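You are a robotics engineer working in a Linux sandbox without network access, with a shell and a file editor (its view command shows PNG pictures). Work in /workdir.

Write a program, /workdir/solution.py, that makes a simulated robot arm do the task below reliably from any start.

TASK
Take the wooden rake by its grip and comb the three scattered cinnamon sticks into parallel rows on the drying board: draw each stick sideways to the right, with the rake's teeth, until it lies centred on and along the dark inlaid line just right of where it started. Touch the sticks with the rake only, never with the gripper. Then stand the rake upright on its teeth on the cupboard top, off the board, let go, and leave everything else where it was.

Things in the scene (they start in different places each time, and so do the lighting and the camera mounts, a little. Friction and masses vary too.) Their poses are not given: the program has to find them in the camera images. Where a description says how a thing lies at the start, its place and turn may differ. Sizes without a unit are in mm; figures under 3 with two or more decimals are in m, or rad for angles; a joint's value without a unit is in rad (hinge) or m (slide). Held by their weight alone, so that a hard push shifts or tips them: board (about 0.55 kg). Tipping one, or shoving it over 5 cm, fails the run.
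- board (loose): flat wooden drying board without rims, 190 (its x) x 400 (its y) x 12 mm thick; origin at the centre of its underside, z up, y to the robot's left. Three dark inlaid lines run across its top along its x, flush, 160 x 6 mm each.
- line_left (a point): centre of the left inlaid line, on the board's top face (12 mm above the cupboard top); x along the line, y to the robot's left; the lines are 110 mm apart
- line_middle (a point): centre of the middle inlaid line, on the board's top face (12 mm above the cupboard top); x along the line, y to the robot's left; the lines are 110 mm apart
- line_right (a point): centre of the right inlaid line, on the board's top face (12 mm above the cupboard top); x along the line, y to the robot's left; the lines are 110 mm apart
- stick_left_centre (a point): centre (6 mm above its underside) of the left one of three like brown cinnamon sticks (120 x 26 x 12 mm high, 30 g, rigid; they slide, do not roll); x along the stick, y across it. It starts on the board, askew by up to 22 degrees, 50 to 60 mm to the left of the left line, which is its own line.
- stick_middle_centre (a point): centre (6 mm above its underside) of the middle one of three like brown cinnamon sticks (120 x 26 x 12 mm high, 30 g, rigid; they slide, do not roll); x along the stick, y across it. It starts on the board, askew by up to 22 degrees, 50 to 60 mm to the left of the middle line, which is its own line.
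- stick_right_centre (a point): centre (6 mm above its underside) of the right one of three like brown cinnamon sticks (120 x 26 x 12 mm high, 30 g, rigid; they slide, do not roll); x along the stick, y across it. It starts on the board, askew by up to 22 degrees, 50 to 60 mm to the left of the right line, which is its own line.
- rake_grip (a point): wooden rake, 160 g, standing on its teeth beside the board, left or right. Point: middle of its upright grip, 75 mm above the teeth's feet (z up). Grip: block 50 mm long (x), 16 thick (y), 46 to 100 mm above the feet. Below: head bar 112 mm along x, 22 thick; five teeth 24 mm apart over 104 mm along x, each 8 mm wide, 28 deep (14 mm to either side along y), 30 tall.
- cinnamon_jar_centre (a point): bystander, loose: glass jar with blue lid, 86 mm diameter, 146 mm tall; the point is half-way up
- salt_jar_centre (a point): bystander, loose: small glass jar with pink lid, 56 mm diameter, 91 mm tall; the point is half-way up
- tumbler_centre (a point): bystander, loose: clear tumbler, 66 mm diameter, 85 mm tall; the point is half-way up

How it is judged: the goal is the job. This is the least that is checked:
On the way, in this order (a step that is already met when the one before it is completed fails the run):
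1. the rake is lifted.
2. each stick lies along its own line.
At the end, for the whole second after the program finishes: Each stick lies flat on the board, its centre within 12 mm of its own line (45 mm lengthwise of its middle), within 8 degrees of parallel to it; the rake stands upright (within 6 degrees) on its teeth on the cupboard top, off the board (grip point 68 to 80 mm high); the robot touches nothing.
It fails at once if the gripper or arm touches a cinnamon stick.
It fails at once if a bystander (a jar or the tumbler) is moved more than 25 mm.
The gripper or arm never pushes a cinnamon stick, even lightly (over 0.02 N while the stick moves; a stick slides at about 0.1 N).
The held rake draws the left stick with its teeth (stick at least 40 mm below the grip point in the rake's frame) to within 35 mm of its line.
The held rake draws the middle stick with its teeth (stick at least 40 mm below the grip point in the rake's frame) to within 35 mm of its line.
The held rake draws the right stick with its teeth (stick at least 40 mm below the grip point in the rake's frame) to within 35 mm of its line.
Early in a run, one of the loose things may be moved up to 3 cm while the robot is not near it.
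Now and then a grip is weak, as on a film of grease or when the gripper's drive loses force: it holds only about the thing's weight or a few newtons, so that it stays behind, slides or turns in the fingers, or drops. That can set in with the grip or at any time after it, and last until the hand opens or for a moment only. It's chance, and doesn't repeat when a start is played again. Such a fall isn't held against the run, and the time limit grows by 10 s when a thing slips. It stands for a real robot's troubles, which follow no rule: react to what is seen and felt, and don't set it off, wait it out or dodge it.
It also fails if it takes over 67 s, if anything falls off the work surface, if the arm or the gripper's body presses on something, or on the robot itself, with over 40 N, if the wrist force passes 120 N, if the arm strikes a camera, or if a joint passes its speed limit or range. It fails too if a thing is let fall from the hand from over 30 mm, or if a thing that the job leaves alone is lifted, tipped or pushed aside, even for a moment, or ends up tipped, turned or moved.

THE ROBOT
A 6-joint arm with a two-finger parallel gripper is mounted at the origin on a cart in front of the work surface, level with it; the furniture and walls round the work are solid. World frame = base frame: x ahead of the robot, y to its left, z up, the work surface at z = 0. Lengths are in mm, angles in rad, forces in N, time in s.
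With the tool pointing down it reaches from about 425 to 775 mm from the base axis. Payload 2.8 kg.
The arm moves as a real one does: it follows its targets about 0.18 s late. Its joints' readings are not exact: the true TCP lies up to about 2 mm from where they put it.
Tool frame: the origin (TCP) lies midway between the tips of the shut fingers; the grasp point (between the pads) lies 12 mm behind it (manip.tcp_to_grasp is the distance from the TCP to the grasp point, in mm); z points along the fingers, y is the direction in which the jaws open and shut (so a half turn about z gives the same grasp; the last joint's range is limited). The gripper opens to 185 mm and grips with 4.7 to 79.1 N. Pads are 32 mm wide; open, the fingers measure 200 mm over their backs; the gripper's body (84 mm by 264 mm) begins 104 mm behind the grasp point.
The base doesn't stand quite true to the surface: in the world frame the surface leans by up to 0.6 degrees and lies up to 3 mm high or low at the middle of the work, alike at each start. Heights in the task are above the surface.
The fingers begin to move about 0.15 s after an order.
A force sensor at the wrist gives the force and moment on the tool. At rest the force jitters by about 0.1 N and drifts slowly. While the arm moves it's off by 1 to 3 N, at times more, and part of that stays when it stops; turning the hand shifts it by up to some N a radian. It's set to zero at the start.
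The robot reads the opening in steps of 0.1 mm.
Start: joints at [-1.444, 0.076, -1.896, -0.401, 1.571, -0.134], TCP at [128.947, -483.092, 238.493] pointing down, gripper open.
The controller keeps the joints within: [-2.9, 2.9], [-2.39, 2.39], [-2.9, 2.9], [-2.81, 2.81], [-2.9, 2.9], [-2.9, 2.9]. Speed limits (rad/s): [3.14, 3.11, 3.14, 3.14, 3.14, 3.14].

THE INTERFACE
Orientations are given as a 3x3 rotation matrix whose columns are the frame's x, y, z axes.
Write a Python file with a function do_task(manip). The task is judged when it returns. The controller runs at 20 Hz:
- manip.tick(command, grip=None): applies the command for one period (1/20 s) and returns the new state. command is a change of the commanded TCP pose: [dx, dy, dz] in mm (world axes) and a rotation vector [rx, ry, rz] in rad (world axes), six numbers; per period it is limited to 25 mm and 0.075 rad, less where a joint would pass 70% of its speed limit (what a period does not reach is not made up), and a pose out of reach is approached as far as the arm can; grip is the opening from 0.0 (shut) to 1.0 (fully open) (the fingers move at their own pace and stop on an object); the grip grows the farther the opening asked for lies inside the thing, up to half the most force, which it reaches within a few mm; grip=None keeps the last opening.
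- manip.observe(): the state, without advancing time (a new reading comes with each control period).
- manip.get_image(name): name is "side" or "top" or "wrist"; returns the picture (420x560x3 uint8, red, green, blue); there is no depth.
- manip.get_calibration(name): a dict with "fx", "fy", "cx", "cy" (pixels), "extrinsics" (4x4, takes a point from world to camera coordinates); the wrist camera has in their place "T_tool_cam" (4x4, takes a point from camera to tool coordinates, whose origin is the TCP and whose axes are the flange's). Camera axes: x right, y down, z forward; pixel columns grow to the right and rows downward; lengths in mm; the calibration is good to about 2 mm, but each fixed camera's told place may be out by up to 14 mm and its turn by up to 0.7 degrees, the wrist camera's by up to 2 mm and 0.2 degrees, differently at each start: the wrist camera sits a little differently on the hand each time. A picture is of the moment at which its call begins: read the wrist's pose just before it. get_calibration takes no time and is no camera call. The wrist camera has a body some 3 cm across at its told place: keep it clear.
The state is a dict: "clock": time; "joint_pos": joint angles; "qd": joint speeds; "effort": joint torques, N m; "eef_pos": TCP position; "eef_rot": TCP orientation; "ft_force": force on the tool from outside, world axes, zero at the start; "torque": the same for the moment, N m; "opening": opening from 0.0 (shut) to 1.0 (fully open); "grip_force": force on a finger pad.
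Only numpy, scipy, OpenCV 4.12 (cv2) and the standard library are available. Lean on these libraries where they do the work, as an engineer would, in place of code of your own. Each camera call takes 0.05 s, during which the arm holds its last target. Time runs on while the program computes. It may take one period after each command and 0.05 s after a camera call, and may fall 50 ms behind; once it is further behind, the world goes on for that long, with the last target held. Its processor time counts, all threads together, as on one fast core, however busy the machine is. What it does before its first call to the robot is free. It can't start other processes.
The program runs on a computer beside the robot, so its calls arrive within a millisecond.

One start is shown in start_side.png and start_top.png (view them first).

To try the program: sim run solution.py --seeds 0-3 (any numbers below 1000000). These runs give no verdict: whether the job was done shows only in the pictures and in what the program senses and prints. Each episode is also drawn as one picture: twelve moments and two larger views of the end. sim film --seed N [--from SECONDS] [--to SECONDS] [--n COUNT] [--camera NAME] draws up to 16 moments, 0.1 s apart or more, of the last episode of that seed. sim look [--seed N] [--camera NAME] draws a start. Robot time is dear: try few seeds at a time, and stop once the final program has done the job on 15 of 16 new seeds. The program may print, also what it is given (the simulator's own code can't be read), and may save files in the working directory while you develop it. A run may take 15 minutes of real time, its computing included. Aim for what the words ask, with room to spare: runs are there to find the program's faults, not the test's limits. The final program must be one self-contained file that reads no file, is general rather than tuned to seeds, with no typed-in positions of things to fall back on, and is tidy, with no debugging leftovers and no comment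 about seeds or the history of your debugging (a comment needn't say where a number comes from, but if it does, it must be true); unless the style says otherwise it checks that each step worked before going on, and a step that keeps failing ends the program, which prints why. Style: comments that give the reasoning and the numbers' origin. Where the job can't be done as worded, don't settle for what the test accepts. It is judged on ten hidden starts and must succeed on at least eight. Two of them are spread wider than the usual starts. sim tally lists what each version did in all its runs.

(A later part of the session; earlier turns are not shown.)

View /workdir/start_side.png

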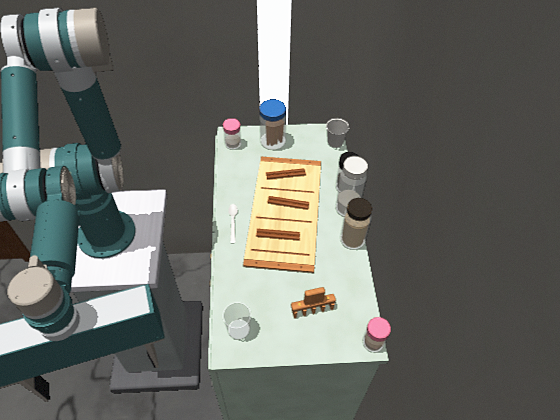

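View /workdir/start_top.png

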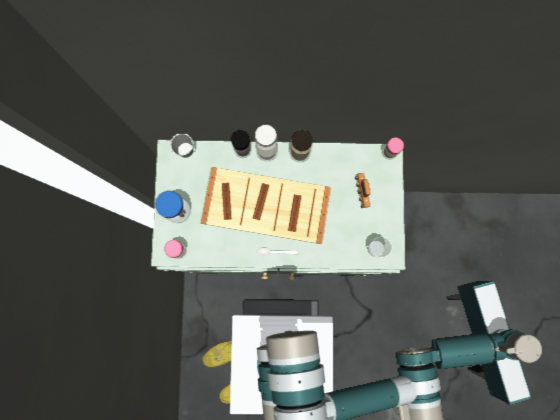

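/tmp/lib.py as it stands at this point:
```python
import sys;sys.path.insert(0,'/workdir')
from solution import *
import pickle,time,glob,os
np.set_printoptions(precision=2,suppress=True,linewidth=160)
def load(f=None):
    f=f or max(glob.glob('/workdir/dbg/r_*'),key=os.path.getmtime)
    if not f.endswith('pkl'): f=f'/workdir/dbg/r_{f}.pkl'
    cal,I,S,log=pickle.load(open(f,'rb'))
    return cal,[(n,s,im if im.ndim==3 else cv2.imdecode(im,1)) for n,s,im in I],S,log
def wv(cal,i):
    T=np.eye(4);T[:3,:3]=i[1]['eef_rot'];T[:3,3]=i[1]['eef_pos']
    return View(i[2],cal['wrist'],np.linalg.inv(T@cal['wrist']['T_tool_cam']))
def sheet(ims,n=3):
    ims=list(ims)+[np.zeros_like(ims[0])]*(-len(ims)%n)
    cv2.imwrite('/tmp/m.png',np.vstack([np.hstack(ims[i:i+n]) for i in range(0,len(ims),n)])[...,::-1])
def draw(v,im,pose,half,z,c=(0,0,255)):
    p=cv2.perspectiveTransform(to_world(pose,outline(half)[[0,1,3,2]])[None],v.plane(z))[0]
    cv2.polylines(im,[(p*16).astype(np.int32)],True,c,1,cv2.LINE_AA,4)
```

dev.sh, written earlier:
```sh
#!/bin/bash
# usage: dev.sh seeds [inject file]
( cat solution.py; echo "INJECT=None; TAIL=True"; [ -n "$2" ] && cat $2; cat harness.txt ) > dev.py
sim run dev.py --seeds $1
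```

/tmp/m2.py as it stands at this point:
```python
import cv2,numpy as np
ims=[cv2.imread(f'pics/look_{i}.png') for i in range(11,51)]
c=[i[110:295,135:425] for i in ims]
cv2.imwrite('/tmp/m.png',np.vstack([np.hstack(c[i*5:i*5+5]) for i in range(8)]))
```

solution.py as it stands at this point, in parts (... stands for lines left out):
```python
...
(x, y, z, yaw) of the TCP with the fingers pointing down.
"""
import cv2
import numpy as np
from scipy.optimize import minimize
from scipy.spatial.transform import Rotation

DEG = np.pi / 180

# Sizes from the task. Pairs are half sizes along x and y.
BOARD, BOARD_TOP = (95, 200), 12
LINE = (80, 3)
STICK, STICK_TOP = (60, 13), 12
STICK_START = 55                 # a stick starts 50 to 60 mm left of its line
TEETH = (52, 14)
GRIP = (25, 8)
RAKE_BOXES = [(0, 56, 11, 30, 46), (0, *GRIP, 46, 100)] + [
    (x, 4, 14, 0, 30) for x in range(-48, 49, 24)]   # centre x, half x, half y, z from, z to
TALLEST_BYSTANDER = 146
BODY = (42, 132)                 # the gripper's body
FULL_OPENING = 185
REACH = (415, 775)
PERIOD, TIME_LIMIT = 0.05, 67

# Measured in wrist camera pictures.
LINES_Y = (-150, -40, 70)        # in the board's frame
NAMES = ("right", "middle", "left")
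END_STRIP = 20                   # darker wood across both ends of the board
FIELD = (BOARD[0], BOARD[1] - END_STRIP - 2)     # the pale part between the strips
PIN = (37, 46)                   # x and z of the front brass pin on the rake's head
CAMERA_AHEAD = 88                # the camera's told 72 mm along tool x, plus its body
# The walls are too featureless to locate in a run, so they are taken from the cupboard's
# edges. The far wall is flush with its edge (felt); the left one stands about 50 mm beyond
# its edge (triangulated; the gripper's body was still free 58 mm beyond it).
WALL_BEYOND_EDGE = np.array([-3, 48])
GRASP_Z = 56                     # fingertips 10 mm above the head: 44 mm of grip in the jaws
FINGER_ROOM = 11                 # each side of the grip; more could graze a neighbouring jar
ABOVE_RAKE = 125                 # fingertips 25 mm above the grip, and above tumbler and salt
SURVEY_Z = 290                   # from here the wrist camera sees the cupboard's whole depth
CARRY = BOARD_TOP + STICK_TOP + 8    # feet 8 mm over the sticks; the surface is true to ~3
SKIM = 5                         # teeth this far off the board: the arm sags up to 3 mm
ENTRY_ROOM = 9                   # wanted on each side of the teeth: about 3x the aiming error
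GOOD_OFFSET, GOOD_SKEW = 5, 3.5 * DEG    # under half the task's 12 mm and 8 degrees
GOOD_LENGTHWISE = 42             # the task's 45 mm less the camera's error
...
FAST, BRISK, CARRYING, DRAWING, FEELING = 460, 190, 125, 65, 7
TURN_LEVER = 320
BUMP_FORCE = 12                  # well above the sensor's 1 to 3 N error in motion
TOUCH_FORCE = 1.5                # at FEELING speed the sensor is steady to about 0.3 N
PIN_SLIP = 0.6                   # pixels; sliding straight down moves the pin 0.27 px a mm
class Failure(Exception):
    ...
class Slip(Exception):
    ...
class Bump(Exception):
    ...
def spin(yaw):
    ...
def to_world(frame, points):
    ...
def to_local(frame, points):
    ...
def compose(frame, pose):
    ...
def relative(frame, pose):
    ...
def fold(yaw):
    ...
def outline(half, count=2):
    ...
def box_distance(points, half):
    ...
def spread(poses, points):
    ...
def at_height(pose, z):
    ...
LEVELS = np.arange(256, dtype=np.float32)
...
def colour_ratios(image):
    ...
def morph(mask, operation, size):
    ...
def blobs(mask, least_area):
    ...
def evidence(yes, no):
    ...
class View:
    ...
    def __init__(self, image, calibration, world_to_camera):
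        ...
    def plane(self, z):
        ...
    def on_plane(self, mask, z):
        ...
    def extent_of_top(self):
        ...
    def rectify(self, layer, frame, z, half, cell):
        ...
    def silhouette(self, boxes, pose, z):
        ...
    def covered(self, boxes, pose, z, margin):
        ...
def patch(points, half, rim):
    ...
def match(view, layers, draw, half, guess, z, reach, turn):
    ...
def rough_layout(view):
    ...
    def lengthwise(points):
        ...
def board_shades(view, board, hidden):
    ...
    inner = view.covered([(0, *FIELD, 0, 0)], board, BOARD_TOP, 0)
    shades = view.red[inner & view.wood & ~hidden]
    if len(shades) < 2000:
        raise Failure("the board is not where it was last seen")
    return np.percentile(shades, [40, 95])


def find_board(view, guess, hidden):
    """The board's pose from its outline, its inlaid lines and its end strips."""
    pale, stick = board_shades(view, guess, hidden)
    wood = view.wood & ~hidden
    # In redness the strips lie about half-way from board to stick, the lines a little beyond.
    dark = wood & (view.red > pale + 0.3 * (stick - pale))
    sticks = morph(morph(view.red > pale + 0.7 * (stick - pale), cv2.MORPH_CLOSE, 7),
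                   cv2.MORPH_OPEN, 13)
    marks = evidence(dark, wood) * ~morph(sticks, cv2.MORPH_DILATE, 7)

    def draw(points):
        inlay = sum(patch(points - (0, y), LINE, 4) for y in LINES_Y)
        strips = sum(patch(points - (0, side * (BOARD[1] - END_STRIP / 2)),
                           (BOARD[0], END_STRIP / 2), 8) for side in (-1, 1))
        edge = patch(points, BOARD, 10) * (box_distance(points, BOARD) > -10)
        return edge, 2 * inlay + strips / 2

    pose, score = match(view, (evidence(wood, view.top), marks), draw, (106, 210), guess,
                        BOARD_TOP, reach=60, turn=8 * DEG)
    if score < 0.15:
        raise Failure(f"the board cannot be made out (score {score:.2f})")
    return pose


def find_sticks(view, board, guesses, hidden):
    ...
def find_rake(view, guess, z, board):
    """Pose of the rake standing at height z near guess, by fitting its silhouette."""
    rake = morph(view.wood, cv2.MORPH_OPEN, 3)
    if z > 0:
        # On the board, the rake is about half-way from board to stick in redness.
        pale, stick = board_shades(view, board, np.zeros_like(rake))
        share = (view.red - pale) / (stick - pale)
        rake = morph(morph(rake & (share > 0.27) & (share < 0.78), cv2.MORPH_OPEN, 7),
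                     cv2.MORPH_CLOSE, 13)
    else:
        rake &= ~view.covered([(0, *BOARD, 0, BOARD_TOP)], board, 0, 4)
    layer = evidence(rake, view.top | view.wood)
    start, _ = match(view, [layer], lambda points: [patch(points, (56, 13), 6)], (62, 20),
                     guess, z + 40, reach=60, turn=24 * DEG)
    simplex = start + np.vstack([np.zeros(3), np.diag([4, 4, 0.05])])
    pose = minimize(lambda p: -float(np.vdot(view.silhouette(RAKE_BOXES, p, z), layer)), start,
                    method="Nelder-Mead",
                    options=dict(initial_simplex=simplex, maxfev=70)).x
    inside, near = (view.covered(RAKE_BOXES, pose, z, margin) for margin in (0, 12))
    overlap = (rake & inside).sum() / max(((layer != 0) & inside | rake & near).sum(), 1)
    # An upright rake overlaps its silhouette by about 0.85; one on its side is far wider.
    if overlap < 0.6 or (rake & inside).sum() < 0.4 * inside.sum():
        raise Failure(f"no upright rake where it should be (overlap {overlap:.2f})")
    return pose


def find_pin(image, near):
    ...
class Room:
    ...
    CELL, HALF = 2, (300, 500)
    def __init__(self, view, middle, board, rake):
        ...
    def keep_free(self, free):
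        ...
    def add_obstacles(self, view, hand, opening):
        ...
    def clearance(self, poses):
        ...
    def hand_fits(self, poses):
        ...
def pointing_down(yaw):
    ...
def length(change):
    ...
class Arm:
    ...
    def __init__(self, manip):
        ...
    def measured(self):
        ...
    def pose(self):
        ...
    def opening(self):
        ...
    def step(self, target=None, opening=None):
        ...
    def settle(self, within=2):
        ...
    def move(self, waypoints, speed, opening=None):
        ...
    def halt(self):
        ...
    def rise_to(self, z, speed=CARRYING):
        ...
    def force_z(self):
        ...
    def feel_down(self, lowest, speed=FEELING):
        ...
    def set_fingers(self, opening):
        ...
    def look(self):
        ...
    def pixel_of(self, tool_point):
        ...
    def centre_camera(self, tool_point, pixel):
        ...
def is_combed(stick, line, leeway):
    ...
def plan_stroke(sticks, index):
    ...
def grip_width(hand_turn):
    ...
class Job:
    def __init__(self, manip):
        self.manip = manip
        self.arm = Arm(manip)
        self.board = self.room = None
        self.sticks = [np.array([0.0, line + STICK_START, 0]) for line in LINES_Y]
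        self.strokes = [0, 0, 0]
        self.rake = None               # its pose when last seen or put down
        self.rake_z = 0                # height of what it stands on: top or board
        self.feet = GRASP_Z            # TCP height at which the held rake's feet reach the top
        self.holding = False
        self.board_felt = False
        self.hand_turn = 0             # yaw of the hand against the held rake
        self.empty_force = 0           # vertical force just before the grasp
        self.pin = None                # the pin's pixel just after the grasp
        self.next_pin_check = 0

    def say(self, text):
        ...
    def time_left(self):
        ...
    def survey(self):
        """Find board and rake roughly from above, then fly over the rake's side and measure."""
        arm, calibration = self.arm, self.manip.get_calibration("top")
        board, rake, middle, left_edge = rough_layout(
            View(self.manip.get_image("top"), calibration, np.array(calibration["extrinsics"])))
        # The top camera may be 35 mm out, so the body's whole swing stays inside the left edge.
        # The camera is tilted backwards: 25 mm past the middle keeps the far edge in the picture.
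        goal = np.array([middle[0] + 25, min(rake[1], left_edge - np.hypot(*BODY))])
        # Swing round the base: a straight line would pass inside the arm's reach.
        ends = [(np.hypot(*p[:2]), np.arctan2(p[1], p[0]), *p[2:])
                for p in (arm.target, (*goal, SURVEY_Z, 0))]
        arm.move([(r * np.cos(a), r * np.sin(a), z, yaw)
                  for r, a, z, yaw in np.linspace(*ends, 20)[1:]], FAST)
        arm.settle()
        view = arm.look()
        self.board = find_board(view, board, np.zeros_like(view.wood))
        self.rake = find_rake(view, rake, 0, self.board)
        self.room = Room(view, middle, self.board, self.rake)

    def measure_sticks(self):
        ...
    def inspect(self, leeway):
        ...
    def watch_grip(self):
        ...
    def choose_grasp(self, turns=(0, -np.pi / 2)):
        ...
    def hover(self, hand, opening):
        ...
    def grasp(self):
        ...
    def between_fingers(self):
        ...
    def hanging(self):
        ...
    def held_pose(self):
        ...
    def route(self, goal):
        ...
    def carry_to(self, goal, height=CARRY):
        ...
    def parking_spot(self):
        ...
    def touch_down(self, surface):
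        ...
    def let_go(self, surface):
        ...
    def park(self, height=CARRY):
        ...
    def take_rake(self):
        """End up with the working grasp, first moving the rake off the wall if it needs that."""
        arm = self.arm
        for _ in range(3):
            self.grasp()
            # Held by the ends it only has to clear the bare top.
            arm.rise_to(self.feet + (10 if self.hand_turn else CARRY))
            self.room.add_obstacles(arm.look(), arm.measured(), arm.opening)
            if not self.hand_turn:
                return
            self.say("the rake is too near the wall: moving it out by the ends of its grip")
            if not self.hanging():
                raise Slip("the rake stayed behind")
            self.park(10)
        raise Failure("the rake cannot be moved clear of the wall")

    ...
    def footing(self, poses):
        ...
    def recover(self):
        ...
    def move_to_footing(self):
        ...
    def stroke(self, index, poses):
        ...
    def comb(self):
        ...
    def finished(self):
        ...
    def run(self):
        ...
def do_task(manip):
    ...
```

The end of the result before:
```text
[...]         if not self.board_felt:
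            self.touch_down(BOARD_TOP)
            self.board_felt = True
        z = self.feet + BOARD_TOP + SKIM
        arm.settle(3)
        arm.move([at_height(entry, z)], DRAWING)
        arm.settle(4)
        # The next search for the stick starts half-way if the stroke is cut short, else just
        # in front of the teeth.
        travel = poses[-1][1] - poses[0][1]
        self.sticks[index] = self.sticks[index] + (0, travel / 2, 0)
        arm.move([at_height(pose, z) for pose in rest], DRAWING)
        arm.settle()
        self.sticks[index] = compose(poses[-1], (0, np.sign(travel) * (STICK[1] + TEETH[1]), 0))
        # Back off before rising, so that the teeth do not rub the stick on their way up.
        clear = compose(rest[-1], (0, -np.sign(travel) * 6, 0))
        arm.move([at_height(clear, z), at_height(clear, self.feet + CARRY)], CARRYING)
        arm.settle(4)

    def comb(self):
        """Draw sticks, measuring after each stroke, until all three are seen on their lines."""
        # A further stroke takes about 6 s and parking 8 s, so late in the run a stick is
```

```bash
cd /workdir; python3 - <<'E'
s=open('solution.py').read()
def rep(a,b):
    global s
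    assert s.count(a)==1,a
    s=s.replace(a,b)
rep("REACH = (415, 775)\n","REACH = (415, 775)               # the inner limit is given as \"about 425\"\n")
rep("SKIM = 5 ","CARRY_ASIDE = BOARD_TOP + 6      # beside the board, only its corners have to be cleared\nSKIM = 5 ")
rep("""            # Held by the ends it only has to clear the bare top.
            arm.rise_to(self.feet + (10 if self.hand_turn else CARRY))""","""            arm.rise_to(self.feet + (CARRY_ASIDE if self.hand_turn else CARRY))""")
rep("self.park(10)","self.park(CARRY_ASIDE)")
rep("        self.board_felt = False\n","        self.board_felt = False        # whether the board has been touched with this grasp\n")
rep('NAMES = ("right", "middle", "left")\n','')
rep("DEG = np.pi / 180\n",'DEG = np.pi / 180\nNAMES = ("right", "middle", "left")      # the order of sticks and lines throughout\n')
open('solution.py','w').write(s)
E
cd /tmp; sed 's/    # An upright rake overlaps/    print(round(overlap,2),round((rake\&inside).sum()\/inside.sum(),2),z,end=" | ")\n&/' /workdir/solution.py > sol2.py
cat > t7.py <<'E'
from lib import *
import sol2
for f in sorted(glob.glob('/workdir/dbg/r_2*')):
    cal,I,S,log=load(f)
    for n,k,a,r,t in log:
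        if n=='find_board': b=r
        if n=='find_rake':
            g=a[0] if isinstance(r,str) else r
            z=12 if box_distance(to_local(b,g[:2]),BOARD)<0 else 0
            try: sol2.find_rake(wv(cal,I[k]),g,z,b)
            except Exception as e: print('FAIL',end='')
    print()
for d,a in ((100,22),(100,-22),(70,22),(70,10),(80,0)):
    st=[np.array([0,-90.,a*DEG]),np.array([0,-90.+d,-a*DEG]),np.array([0,125.,0])]
    print(d,a,plan_stroke(st,0))
E
python3 t7.py; cd /workdir; cat > inj2.txt <<'E'
_r=Job.route
Job.route=lambda s,g: None if np.hypot(*(g-s.held_pose())[:2])>200 else _r(s,g)
E
./dev.sh 9 inj2.txt | cut -c1-170
```

```text
0.94 0.89 0 | 0.94 0.9 0 | 
0.9 0.86 0 | 0.91 0.89 0 | 0.88 0.86 0 | 0.91 0.88 0 | 
0.9 0.85 0 | 0.89 0.86 0 | 0.94 0.9 0 | 0.94 0.89 0 | 
0.94 0.89 0 | 0.94 0.91 0 | 0.93 0.9 0 | 
0.94 0.89 0 | 0.95 0.9 0 | 0.94 0.9 0 | 
0.93 0.87 0 | 0.93 0.9 0 | 0.94 0.9 0 | 
0.9 0.85 0 | 0.91 0.87 0 | 0.92 0.88 0 | 
0.91 0.87 0 | 0.9 0.88 0 | 0.88 0.86 0 | 0.91 0.88 0 | 0.91 0.88 0 | 0.91 0.88 0 | 
0.91 0.86 0 | 0.91 0.88 0 | 0.94 0.9 0 | 
0.91 0.84 0 | 0.94 0.88 0 | 0.93 0.89 0 | 
0.99 0.84 0 | 0.98 0.84 0 | 0.93 0.89 0 | 0.93 0.89 0 | 
0.9 0.85 0 | 0.92 0.88 0 | 0.88 0.88 12 | 0.58 0.67 12 | FAIL
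0.9 0.85 0 | 0.91 0.87 0 | 0.84 0.97 12 | 0.92 0.88 0 | 
0.9 0.85 0 | 0.91 0.87 0 | 0.89 0.89 12 | 0.92 0.89 0 | 
0.9 0.85 0 | 0.91 0.87 0 | 0.9 0.9 12 | 0.92 0.89 0 | 
0.9 0.85 0 | 0.91 0.88 0 | 0.9 0.9 12 | 0.9 0.9 12 | 0.93 0.89 0 | 
0.91 0.85 0 | 0.92 0.86 0 | 0.94 0.9 0 | 0.95 0.91 0 | 
0.93 0.68 0 | 0.95 0.89 0 | 0.92 0.88 0 | 
0.9 0.86 0 | 
0.93 0.87 0 | 0.96 0.91 0 | 
0.95 0.89 0 | 0.95 0.91 0 | 0.96 0.91 0 | 
0.95 0.9 0 | 0.94 0.9 0 | 0.94 0.9 0 | 
0.9 0.86 0 | 0.92 0.9 0 | 0.94 0.9 0 | 
0.92 0.86 0 | 0.96 0.91 0 | 0.96 0.91 0 | 
0.9 0.84 0 | 0.92 0.88 0 | 0.93 0.89 0 | 0.93 0.88 0 | 
0.9 0.84 0 | 0.91 0.88 0 | 0.75 0.99 12 | 0.92 0.89 0 | 
0.99 0.84 0 | 0.98 0.85 0 | 0.93 0.88 0 | 0.93 0.88 0 | 
0.95 0.89 0 | 0.94 0.91 0 | 0.93 0.94 12 | 0.94 0.9 0 | 
100 22 [array([-17.04, -55.04,   0.33]), array([ -9.81, -95.82,   0.  ]), array([  -5., -123.,    0.])]
100 -22 [array([ 17.04, -55.04,  -0.33]), array([  9.81, -95.82,   0.  ]), array([   5., -123.,    0.])]
70 22 [array([-52.17, -72.25,   0.38]), array([-52.17, -96.25,   0.38])]
70 10 [array([-48.54, -61.16,   0.12]), array([-48.54, -83.2 ,   0.12])]
80 0 [array([  0., -54.,   0.]), array([  0. , -95.4,   0. ]), array([   0., -123.,    0.])]
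seed 9: ran (45.84 s, 0.79 s of it while the program computed)
  peaks (forces smoothed over 0.04 s; joint_speed as a share of its limit): {'wrist_N': 9.44, 'joint_speed': 0.48}
  printed:
      6.3 s  no low way past the bystanders: lifting the rake over them
      9.6 s  the rake has moved in the fingers: putting the rake down
     17.8 s  right: +58 mm, +13.0 deg, -16 along  middle: +56 mm, -19.0 deg, -16 along  left: +60 mm, +18.5 deg, +6 along
     24.8 s  right: -1 mm, +0.0 deg, -6 along  middle: +56 mm, -19.0 deg, -16 along  left: +60 mm, +18.5 deg, +6 along
     29.9 s  right: -2 mm, +0.0 deg, -6 along  middle: -0 mm, -0.5 deg, -10 along  left: +60 mm, +18.0 deg, +6 along
     35.9 s  right: -2 mm, +0.0 deg, -6 along  middle: -0 mm, -0.5 deg, -10 along  left: +0 mm, +0.0 deg, +4 along
     35.9 s  no low way past the bystanders: lifting the rake over them
     44.3 s  right: -1 mm, -0.5 deg, -6 along  middle: +0 mm, +0.0 deg, -11 along  left: -0 mm, +0.0 deg, +5 along
     44.3 s  done: the sticks lie on their lines and the rake stands beside the board
    dbg/r_2230243.pkl
seed 9 drawn, picture: /workdir/pics/film_38_9.png
1 run
```

```bash
cd /tmp; python3 - <<'E'
from lib import *
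cal,I,S,log=load('2230243')
print([(round(s['clock'],2),round(s['grip_force'],1)) for s in S if 5.6<s['clock']<9.8 and s['grip_force']<38])
print([(round(I[k][1]['clock'],2),r) for n,k,_,r,t in log if n=='find_pin' and I[k][1]['clock']<10])
E
cd /workdir; python3 - <<'E'
s=open('solution.py').read()
s=s.replace("""    # An upright rake overlaps its silhouette by about 0.85; one on its side is far wider.
    if overlap < 0.6 or""","""    # Measured overlaps: 0.75 to 0.99 with the rake upright, 0.58 with it on its side.
    if overlap < 0.66 or""")
open('solution.py','w').write(s)
E
```

```text
[(6.78, 22.4), (6.83, 12.6)]
[(5.58, array([292.75, 189.03])), (5.67, array([292.77, 189.05])), (5.88, array([292.75, 189.04])), (6.08, array([292.78, 189.06])), (6.28, array([292.77, 189.02])), (9.53, array([292.57, 188.3 ]))]
```

```bash
cd /workdir; sim run solution.py --seeds 1000-1007 | cut -c1-170 | awk '/^seed|peaks/||!/ right: /{if(l)print l; l=""; print; next}{l=$0}' | grep -v printed
```

```text
seed 1000: ran (35.65 s, 0.65 s of it while the program computed)
  peaks (forces smoothed over 0.04 s; joint_speed as a share of its limit): {'wrist_N': 8.77, 'joint_speed': 0.43}
     34.2 s  right: -1 mm, -0.5 deg, -7 along  middle: +1 mm, +0.0 deg, -0 along  left: +0 mm, +0.0 deg, +3 along
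     34.2 s  done: the sticks lie on their lines and the rake stands beside the board
seed 1001: ran (46.53 s, 0.68 s of it while the program computed)
  peaks (forces smoothed over 0.04 s; joint_speed as a share of its limit): {'wrist_N': 4.93, 'joint_speed': 0.51}
      7.4 s  the rake is too near the wall: moving it out by the ends of its grip
     45.1 s  right: -2 mm, +0.5 deg, +0 along  middle: +1 mm, +0.0 deg, -2 along  left: +0 mm, +0.0 deg, -10 along
     45.1 s  done: the sticks lie on their lines and the rake stands beside the board
seed 1002: ran (37.87 s, 0.62 s of it while the program computed)
  peaks (forces smoothed over 0.04 s; joint_speed as a share of its limit): {'wrist_N': 10.02, 'joint_speed': 0.43}
     36.4 s  right: -3 mm, +0.0 deg, -8 along  middle: +1 mm, +0.0 deg, +3 along  left: +1 mm, +0.0 deg, -4 along
     36.4 s  done: the sticks lie on their lines and the rake stands beside the board
seed 1003: ran (36.13 s, 0.72 s of it while the program computed)
  peaks (forces smoothed over 0.04 s; joint_speed as a share of its limit): {'wrist_N': 6.04, 'joint_speed': 0.44}
     34.7 s  right: -1 mm, +0.0 deg, -1 along  middle: +1 mm, +0.0 deg, +3 along  left: +1 mm, +0.0 deg, +4 along
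     34.7 s  done: the sticks lie on their lines and the rake stands beside the board
seed 1004: ran (37.21 s, 0.71 s of it while the program computed)
  peaks (forces smoothed over 0.04 s; joint_speed as a share of its limit): {'wrist_N': 10.32, 'joint_speed': 0.43}
     35.8 s  right: -3 mm, +0.0 deg, -4 along  middle: +0 mm, +0.0 deg, -4 along  left: +1 mm, +0.0 deg, +2 along
     35.8 s  done: the sticks lie on their lines and the rake stands beside the board
seed 1005: ran (37.24 s, 0.79 s of it while the program computed)
  peaks (forces smoothed over 0.04 s; joint_speed as a share of its limit): {'wrist_N': 8.77, 'joint_speed': 0.48}
     35.8 s  right: -2 mm, +0.0 deg, +5 along  middle: +1 mm, +0.5 deg, -0 along  left: +2 mm, +0.0 deg, +3 along
     35.8 s  done: the sticks lie on their lines and the rake stands beside the board
seed 1006: ran (37.48 s, 0.62 s of it while the program computed)
  peaks (forces smoothed over 0.04 s; joint_speed as a share of its limit): {'wrist_N': 7.09, 'joint_speed': 0.48}
     36.1 s  right: +0 mm, +0.0 deg, -11 along  middle: +1 mm, +0.0 deg, +3 along  left: +1 mm, +0.0 deg, +2 along
     36.1 s  done: the sticks lie on their lines and the rake stands beside the board
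seed 1007: ran (35.77 s, 0.67 s of it while the program computed)
  peaks (forces smoothed over 0.04 s; joint_speed as a share of its limit): {'wrist_N': 7.88, 'joint_speed': 0.47}
     34.3 s  right: +0 mm, +0.5 deg, +6 along  middle: +1 mm, +0.5 deg, -3 along  left: +1 mm, +0.0 deg, -3 along
     34.3 s  done: the sticks lie on their lines and the rake stands beside the board
seed 1000 drawn, picture: /workdir/pics/film_46_1000.png
seed 1001 drawn, picture: /workdir/pics/film_46_1001.png
seed 1002 drawn, picture: /workdir/pics/film_46_1002.png
seed 1003 drawn, picture: /workdir/pics/film_46_1003.png
seed 1004 drawn, picture: /workdir/pics/film_46_1004.png
seed 1005 drawn, picture: /workdir/pics/film_46_1005.png
seed 1006 drawn, picture: /workdir/pics/film_46_1006.png
seed 1007 drawn, picture: /workdir/pics/film_46_1007.png
8 run
```

```bash
cd /workdir; sim run solution.py --seeds 1008-1015 | cut -c1-170 | awk '/^seed|peaks/||!/ right: /{if(l)print l; l=""; print; next}{l=$0}' | grep -v "printed\|drawn"
python3 - <<'E'
import cv2,glob,numpy as np
ims=[cv2.imread(glob.glob(f'pics/film_*_{s}.png')[0]) for s in range(1000,1016)]
c=[np.hstack([cv2.resize(i[25:205,90:230],(187,240)),cv2.resize(i[675:,:600],(320,240)),i[780:1020,730:1070]]) for i in ims]
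for k in (0,1): cv2.imwrite(f'/tmp/f{k}.png',np.vstack([np.hstack(c[k*8+i:k*8+i+2]) for i in range(0,8,2)]))
E
```

View /tmp/f0.png

View /tmp/f1.png

```text
seed 1008: ran (37.36 s, 0.61 s of it while the program computed)
  peaks (forces smoothed over 0.04 s; joint_speed as a share of its limit): {'wrist_N': 7.89, 'joint_speed': 0.47}
     35.9 s  right: -2 mm, +0.0 deg, +3 along  middle: +1 mm, +0.0 deg, -5 along  left: +2 mm, +0.0 deg, +3 along
     35.9 s  done: the sticks lie on their lines and the rake stands beside the board
seed 1009: ran (47.57 s, 0.57 s of it while the program computed)
  peaks (forces smoothed over 0.04 s; joint_speed as a share of its limit): {'wrist_N': 5.85, 'joint_speed': 0.55}
      7.3 s  the rake is too near the wall: moving it out by the ends of its grip
     46.1 s  right: -2 mm, +0.0 deg, +3 along  middle: -1 mm, +0.0 deg, -12 along  left: -1 mm, +0.0 deg, +3 along
     46.1 s  done: the sticks lie on their lines and the rake stands beside the board
seed 1010: ran (34.73 s, 0.78 s of it while the program computed)
  peaks (forces smoothed over 0.04 s; joint_speed as a share of its limit): {'wrist_N': 8.5, 'joint_speed': 0.47}
     33.2 s  right: -0 mm, +0.0 deg, -4 along  middle: -0 mm, -0.5 deg, -2 along  left: +0 mm, +0.0 deg, +4 along
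     33.2 s  done: the sticks lie on their lines and the rake stands beside the board
seed 1011: ran (45.98 s, 0.83 s of it while the program computed)
  peaks (forces smoothed over 0.04 s; joint_speed as a share of its limit): {'wrist_N': 7.55, 'joint_speed': 0.5}
      7.5 s  the rake is too near the wall: moving it out by the ends of its grip
     44.5 s  right: -1 mm, -0.5 deg, +1 along  middle: +0 mm, +0.0 deg, +4 along  left: +0 mm, +0.0 deg, -3 along
     44.5 s  done: the sticks lie on their lines and the rake stands beside the board
seed 1012: ran (48.54 s, 0.84 s of it while the program computed)
  peaks (forces smoothed over 0.04 s; joint_speed as a share of its limit): {'wrist_N': 4.43, 'joint_speed': 0.53}
      7.8 s  the rake is too near the wall: moving it out by the ends of its grip
     16.2 s  no low way past the bystanders: lifting the rake over them
     37.2 s  right: -1 mm, +0.0 deg, -3 along  middle: -1 mm, +0.5 deg, +4 along  left: +0 mm, +0.0 deg, -3 along
     37.2 s  no low way past the bystanders: lifting the rake over them
     47.1 s  right: -1 mm, +0.0 deg, -3 along  middle: -1 mm, +0.0 deg, +3 along  left: +0 mm, +0.0 deg, -3 along
     47.1 s  done: the sticks lie on their lines and the rake stands beside the board
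seed 1013: ran (45.98 s, 0.72 s of it while the program computed)
  peaks (forces smoothed over 0.04 s; joint_speed as a share of its limit): {'wrist_N': 5.64, 'joint_speed': 0.47}
      7.1 s  the rake is too near the wall: moving it out by the ends of its grip
     44.6 s  right: -2 mm, +0.0 deg, +8 along  middle: -0 mm, +0.0 deg, -1 along  left: +1 mm, +0.0 deg, +2 along
     44.6 s  done: the sticks lie on their lines and the rake stands beside the board
seed 1014: ran (35.89 s, 0.59 s of it while the program computed)
  peaks (forces smoothed over 0.04 s; joint_speed as a share of its limit): {'wrist_N': 8.54, 'joint_speed': 0.47}
     34.4 s  right: -1 mm, +0.0 deg, -6 along  middle: -0 mm, +0.0 deg, +1 along  left: +1 mm, +0.0 deg, -1 along
     34.4 s  done: the sticks lie on their lines and the rake stands beside the board
seed 1015: ran (35.4 s, 0.75 s of it while the program computed)
  peaks (forces smoothed over 0.04 s; joint_speed as a share of its limit): {'wrist_N': 8.95, 'joint_speed': 0.43}
     33.9 s  right: -2 mm, +0.0 deg, +6 along  middle: -0 mm, +0.5 deg, -4 along  left: +0 mm, -0.5 deg, -6 along
     33.9 s  done: the sticks lie on their lines and the rake stands beside the board
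8 run
```

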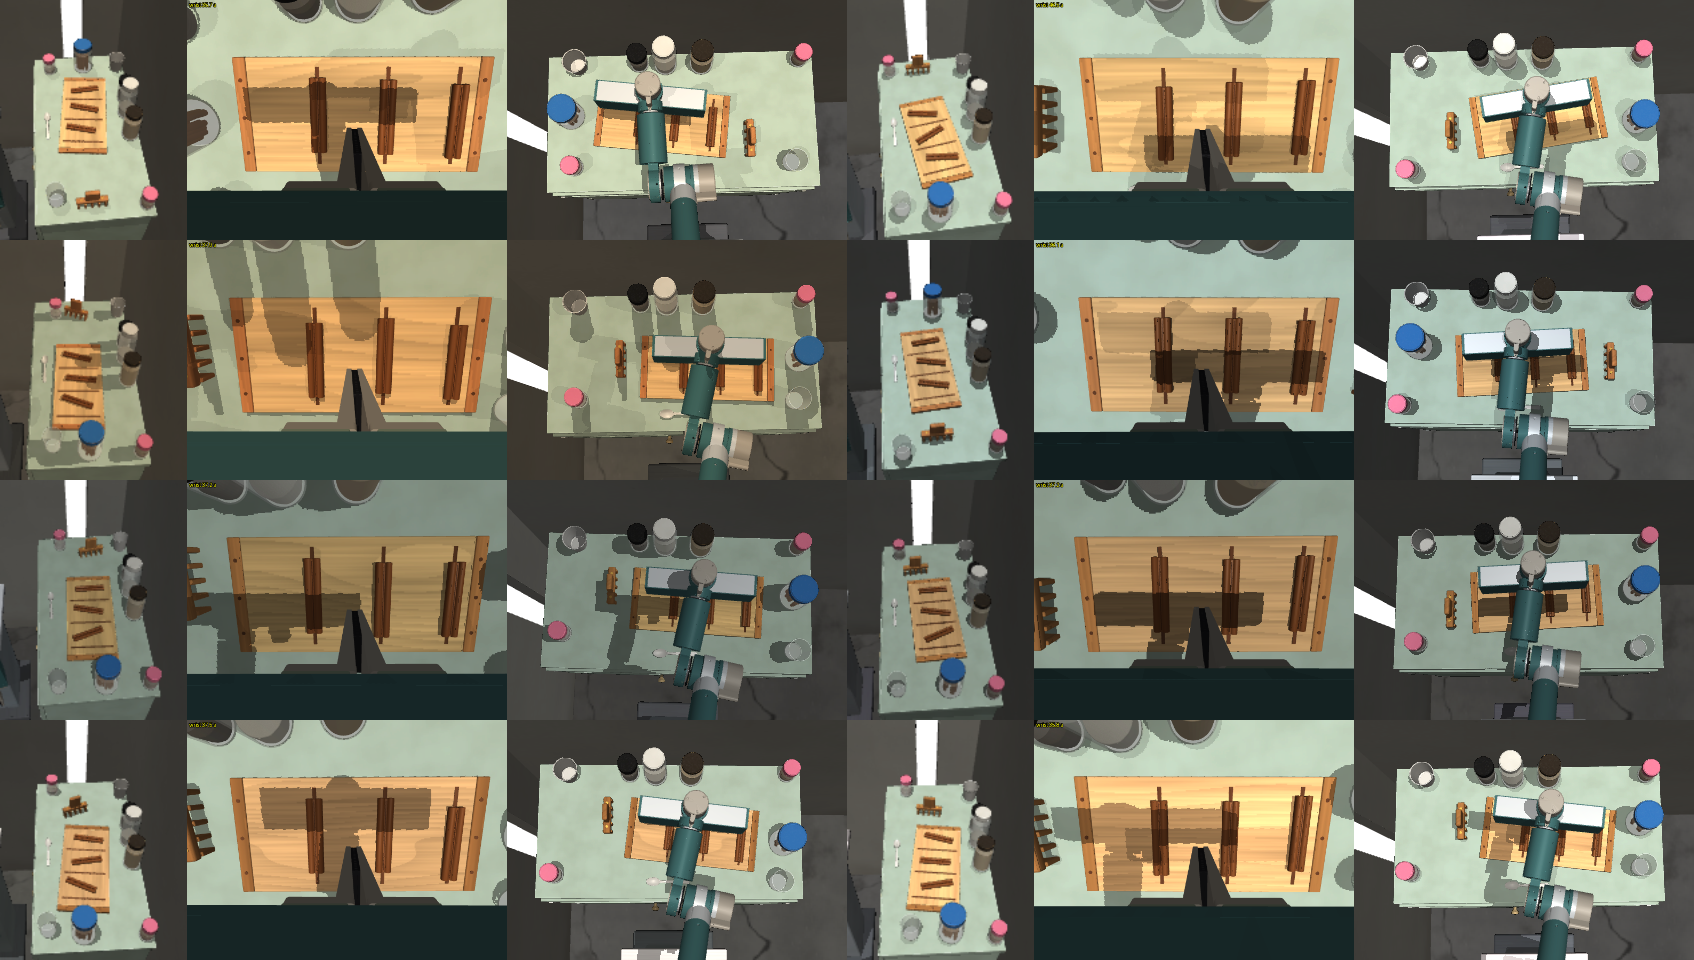

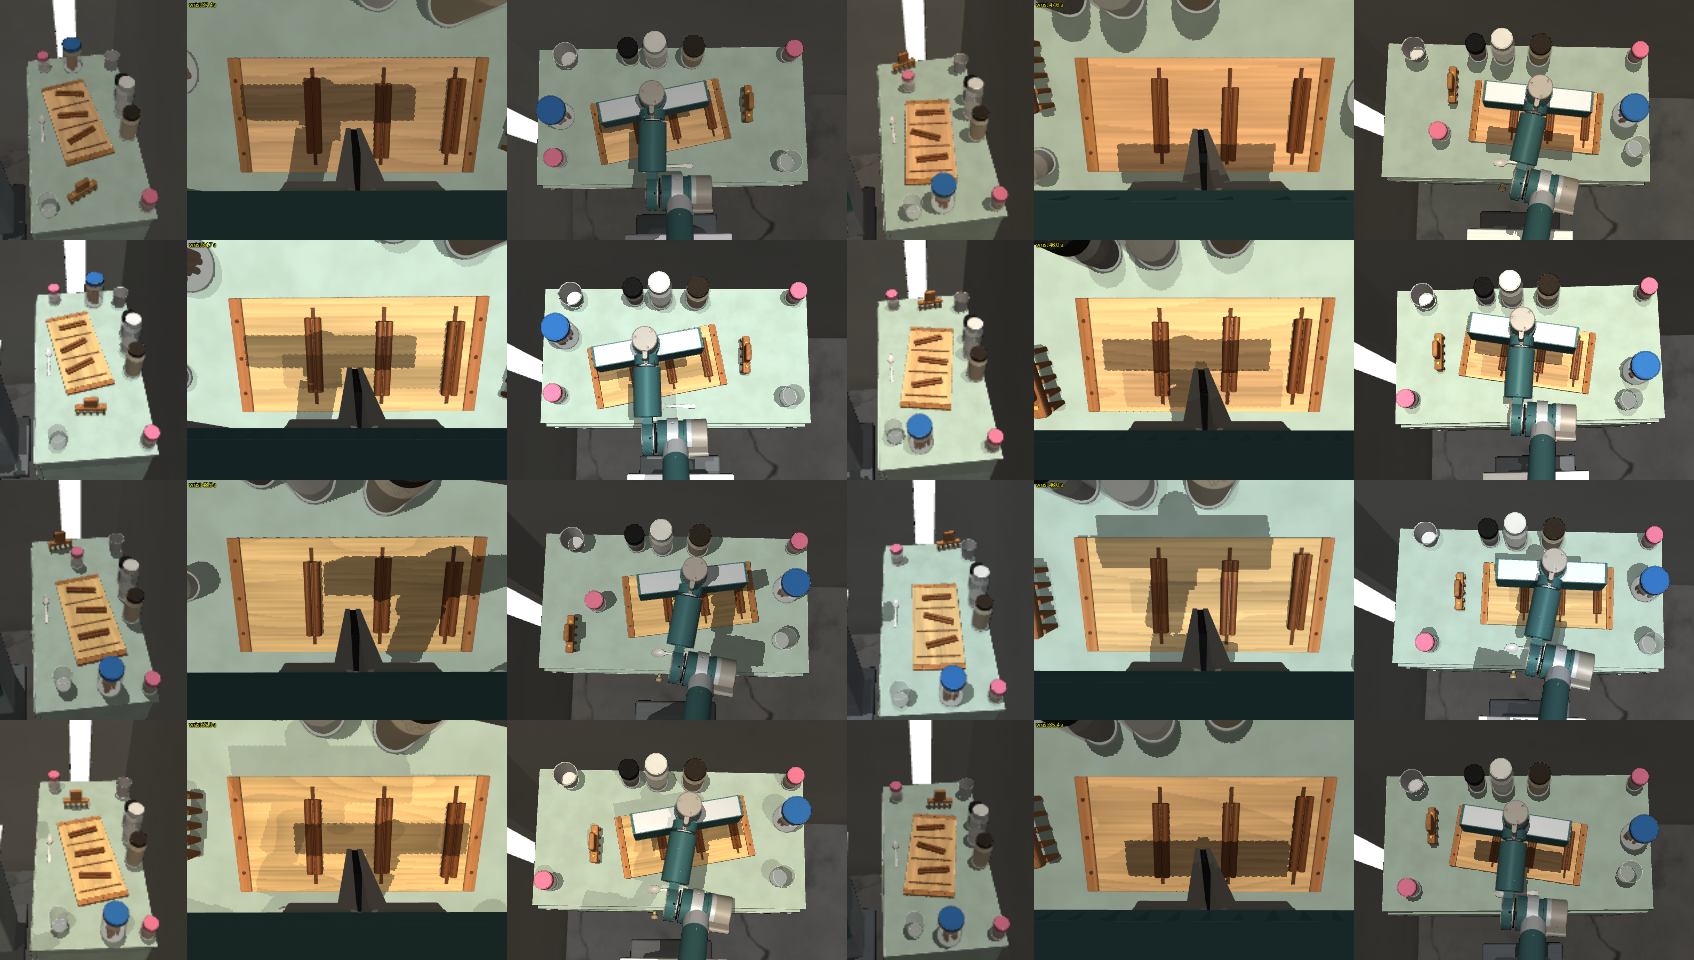

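```bash
cd /workdir; python3 - <<'E'
import cv2,glob,numpy as np
c=[]
for s in range(1000,1016):
    i=cv2.imread(glob.glob(f'pics/film_*_{s}.png')[0]); a=i[40:205,100:220]; b=i[490:655,1000:1120]
    d=np.dstack([cv2.cvtColor(x,cv2.COLOR_BGR2GRAY) for x in (a,a,b)]); c.append(cv2.resize(d,None,fx=2,fy=2,interpolation=cv2.INTER_CUBIC))
cv2.imwrite('/tmp/m.png',np.vstack([np.hstack(c[:8]),np.hstack(c[8:])]))
E
for s in 1002 $(seq 2000 2119); do sim look --seed $s --camera top; done | awk '{print $2}' > /tmp/looks
cd /tmp; python3 - <<'E'
from lib import *
cal=pickle.load(open('/workdir/dbg/p2.pkl','rb'))[0]; R=[]
for f in open('/tmp/looks').read().split():
    I=cv2.imread(f)[...,::-1].copy(); red,y,_=colour_ratios(I); R.append(np.median(red[235:255,190:370]))
    try:
        b,r,mid,le=rough_layout(View(I,cal['top'],cal['top']['extrinsics'])); q=relative(b,r)
        if not(215<abs(q[1])<490 and abs(le-mid[1]-410)<30 and abs(b[2])<.35 and abs(r[2])<.8): print(f,b,r,mid,le)
    except Failure as e: print(f,e,R[-1])
print(R[0],np.sort(R)[[0,1,2,-5,-4,-3,-2,-1]].tolist())
E
cd /workdir; sim tally | tail -25
```

View /tmp/m.png

```text
-0.025378704 [-0.11829853057861328, -0.11741471290588379, -0.11635828018188477, -0.0515294075012207, -0.04293179512023926, -0.03636002540588379, -0.035646915435791016, -0.025378704071044922]
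versions 1-3: 3 runs
version 4, probe.py: 1 runs, on seeds 3; peak wrist force 42 N, highest fall 0 mm, largest shift of a thing to be left alone 0 mm
version 5, probe.py: 1 runs, on seeds 3; peak wrist force 16 N, highest fall 1 mm, largest shift of a thing to be left alone 0 mm
version 6, dev.py: 3 runs, on seeds 1-3; peak wrist force 7 N, highest fall 0 mm, largest shift of a thing to be left alone 0 mm
version 7, dev.py: 1 runs, on seeds 2; peak wrist force 3 N, highest fall 0 mm, largest shift of a thing to be left alone 0 mm
version 8, dev.py: 6 runs, on seeds 2-7; peak wrist force 7 N, highest fall 0 mm, largest shift of a thing to be left alone 0 mm
version 9, dev.py: 5 runs, on seeds 4-5,9-10,40; peak wrist force 8 N, highest fall 0 mm, largest shift of a thing to be left alone 0 mm
version 10, dev.py: 5 runs, on seeds 4; peak wrist force 37 N, highest fall 1 mm, largest shift of a thing to be left alone 0 mm
version 11, dev.py: 6 runs, on seeds 22,24-25,103,138,140; peak wrist force 14 N, highest fall 0 mm, largest shift of a thing to be left alone 0 mm
version 12, dev.py: 2 runs, on seeds 24,140; peak wrist force 8 N, highest fall 0 mm, largest shift of a thing to be left alone 0 mm
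version 13, dev.py: 4 runs, on seeds 4,6,40; peak wrist force 13 N, highest fall 2 mm, largest shift of a thing to be left alone 0 mm
version 14, dev.py: 1 runs, on seeds 9; peak wrist force 9 N, highest fall 0 mm, largest shift of a thing to be left alone 0 mm
version 15, solution.py as it stands: 16 runs, on seeds 1000-1015; peak wrist force 10 N, highest fall 0 mm, largest shift of a thing to be left alone 0 mm
```

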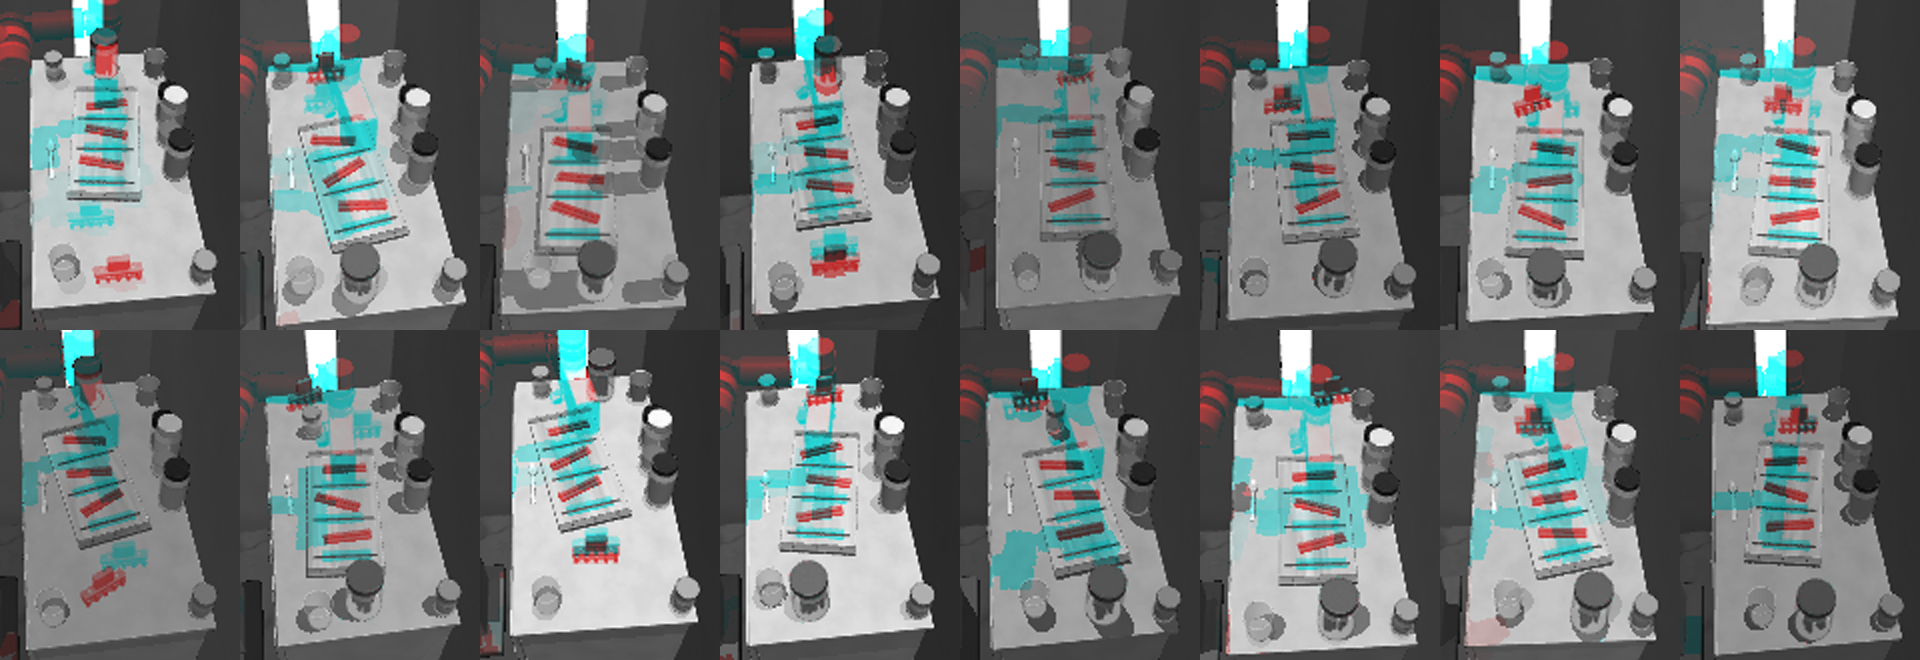

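```bash
cd /workdir; rm -rf dbg dev.py dev.sh harness.txt inj.txt inj2.txt probe.py __pycache__; ls; grep -ci "seed\|open(" solution.py; sim tally | tail -1
```

```text
pics
solution.py
start_side.png
start_top.png
0
version 15, solution.py as it stands: 16 runs, on seeds 1000-1015; peak wrist force 10 N, highest fall 0 mm, largest shift of a thing to be left alone 0 mm
```

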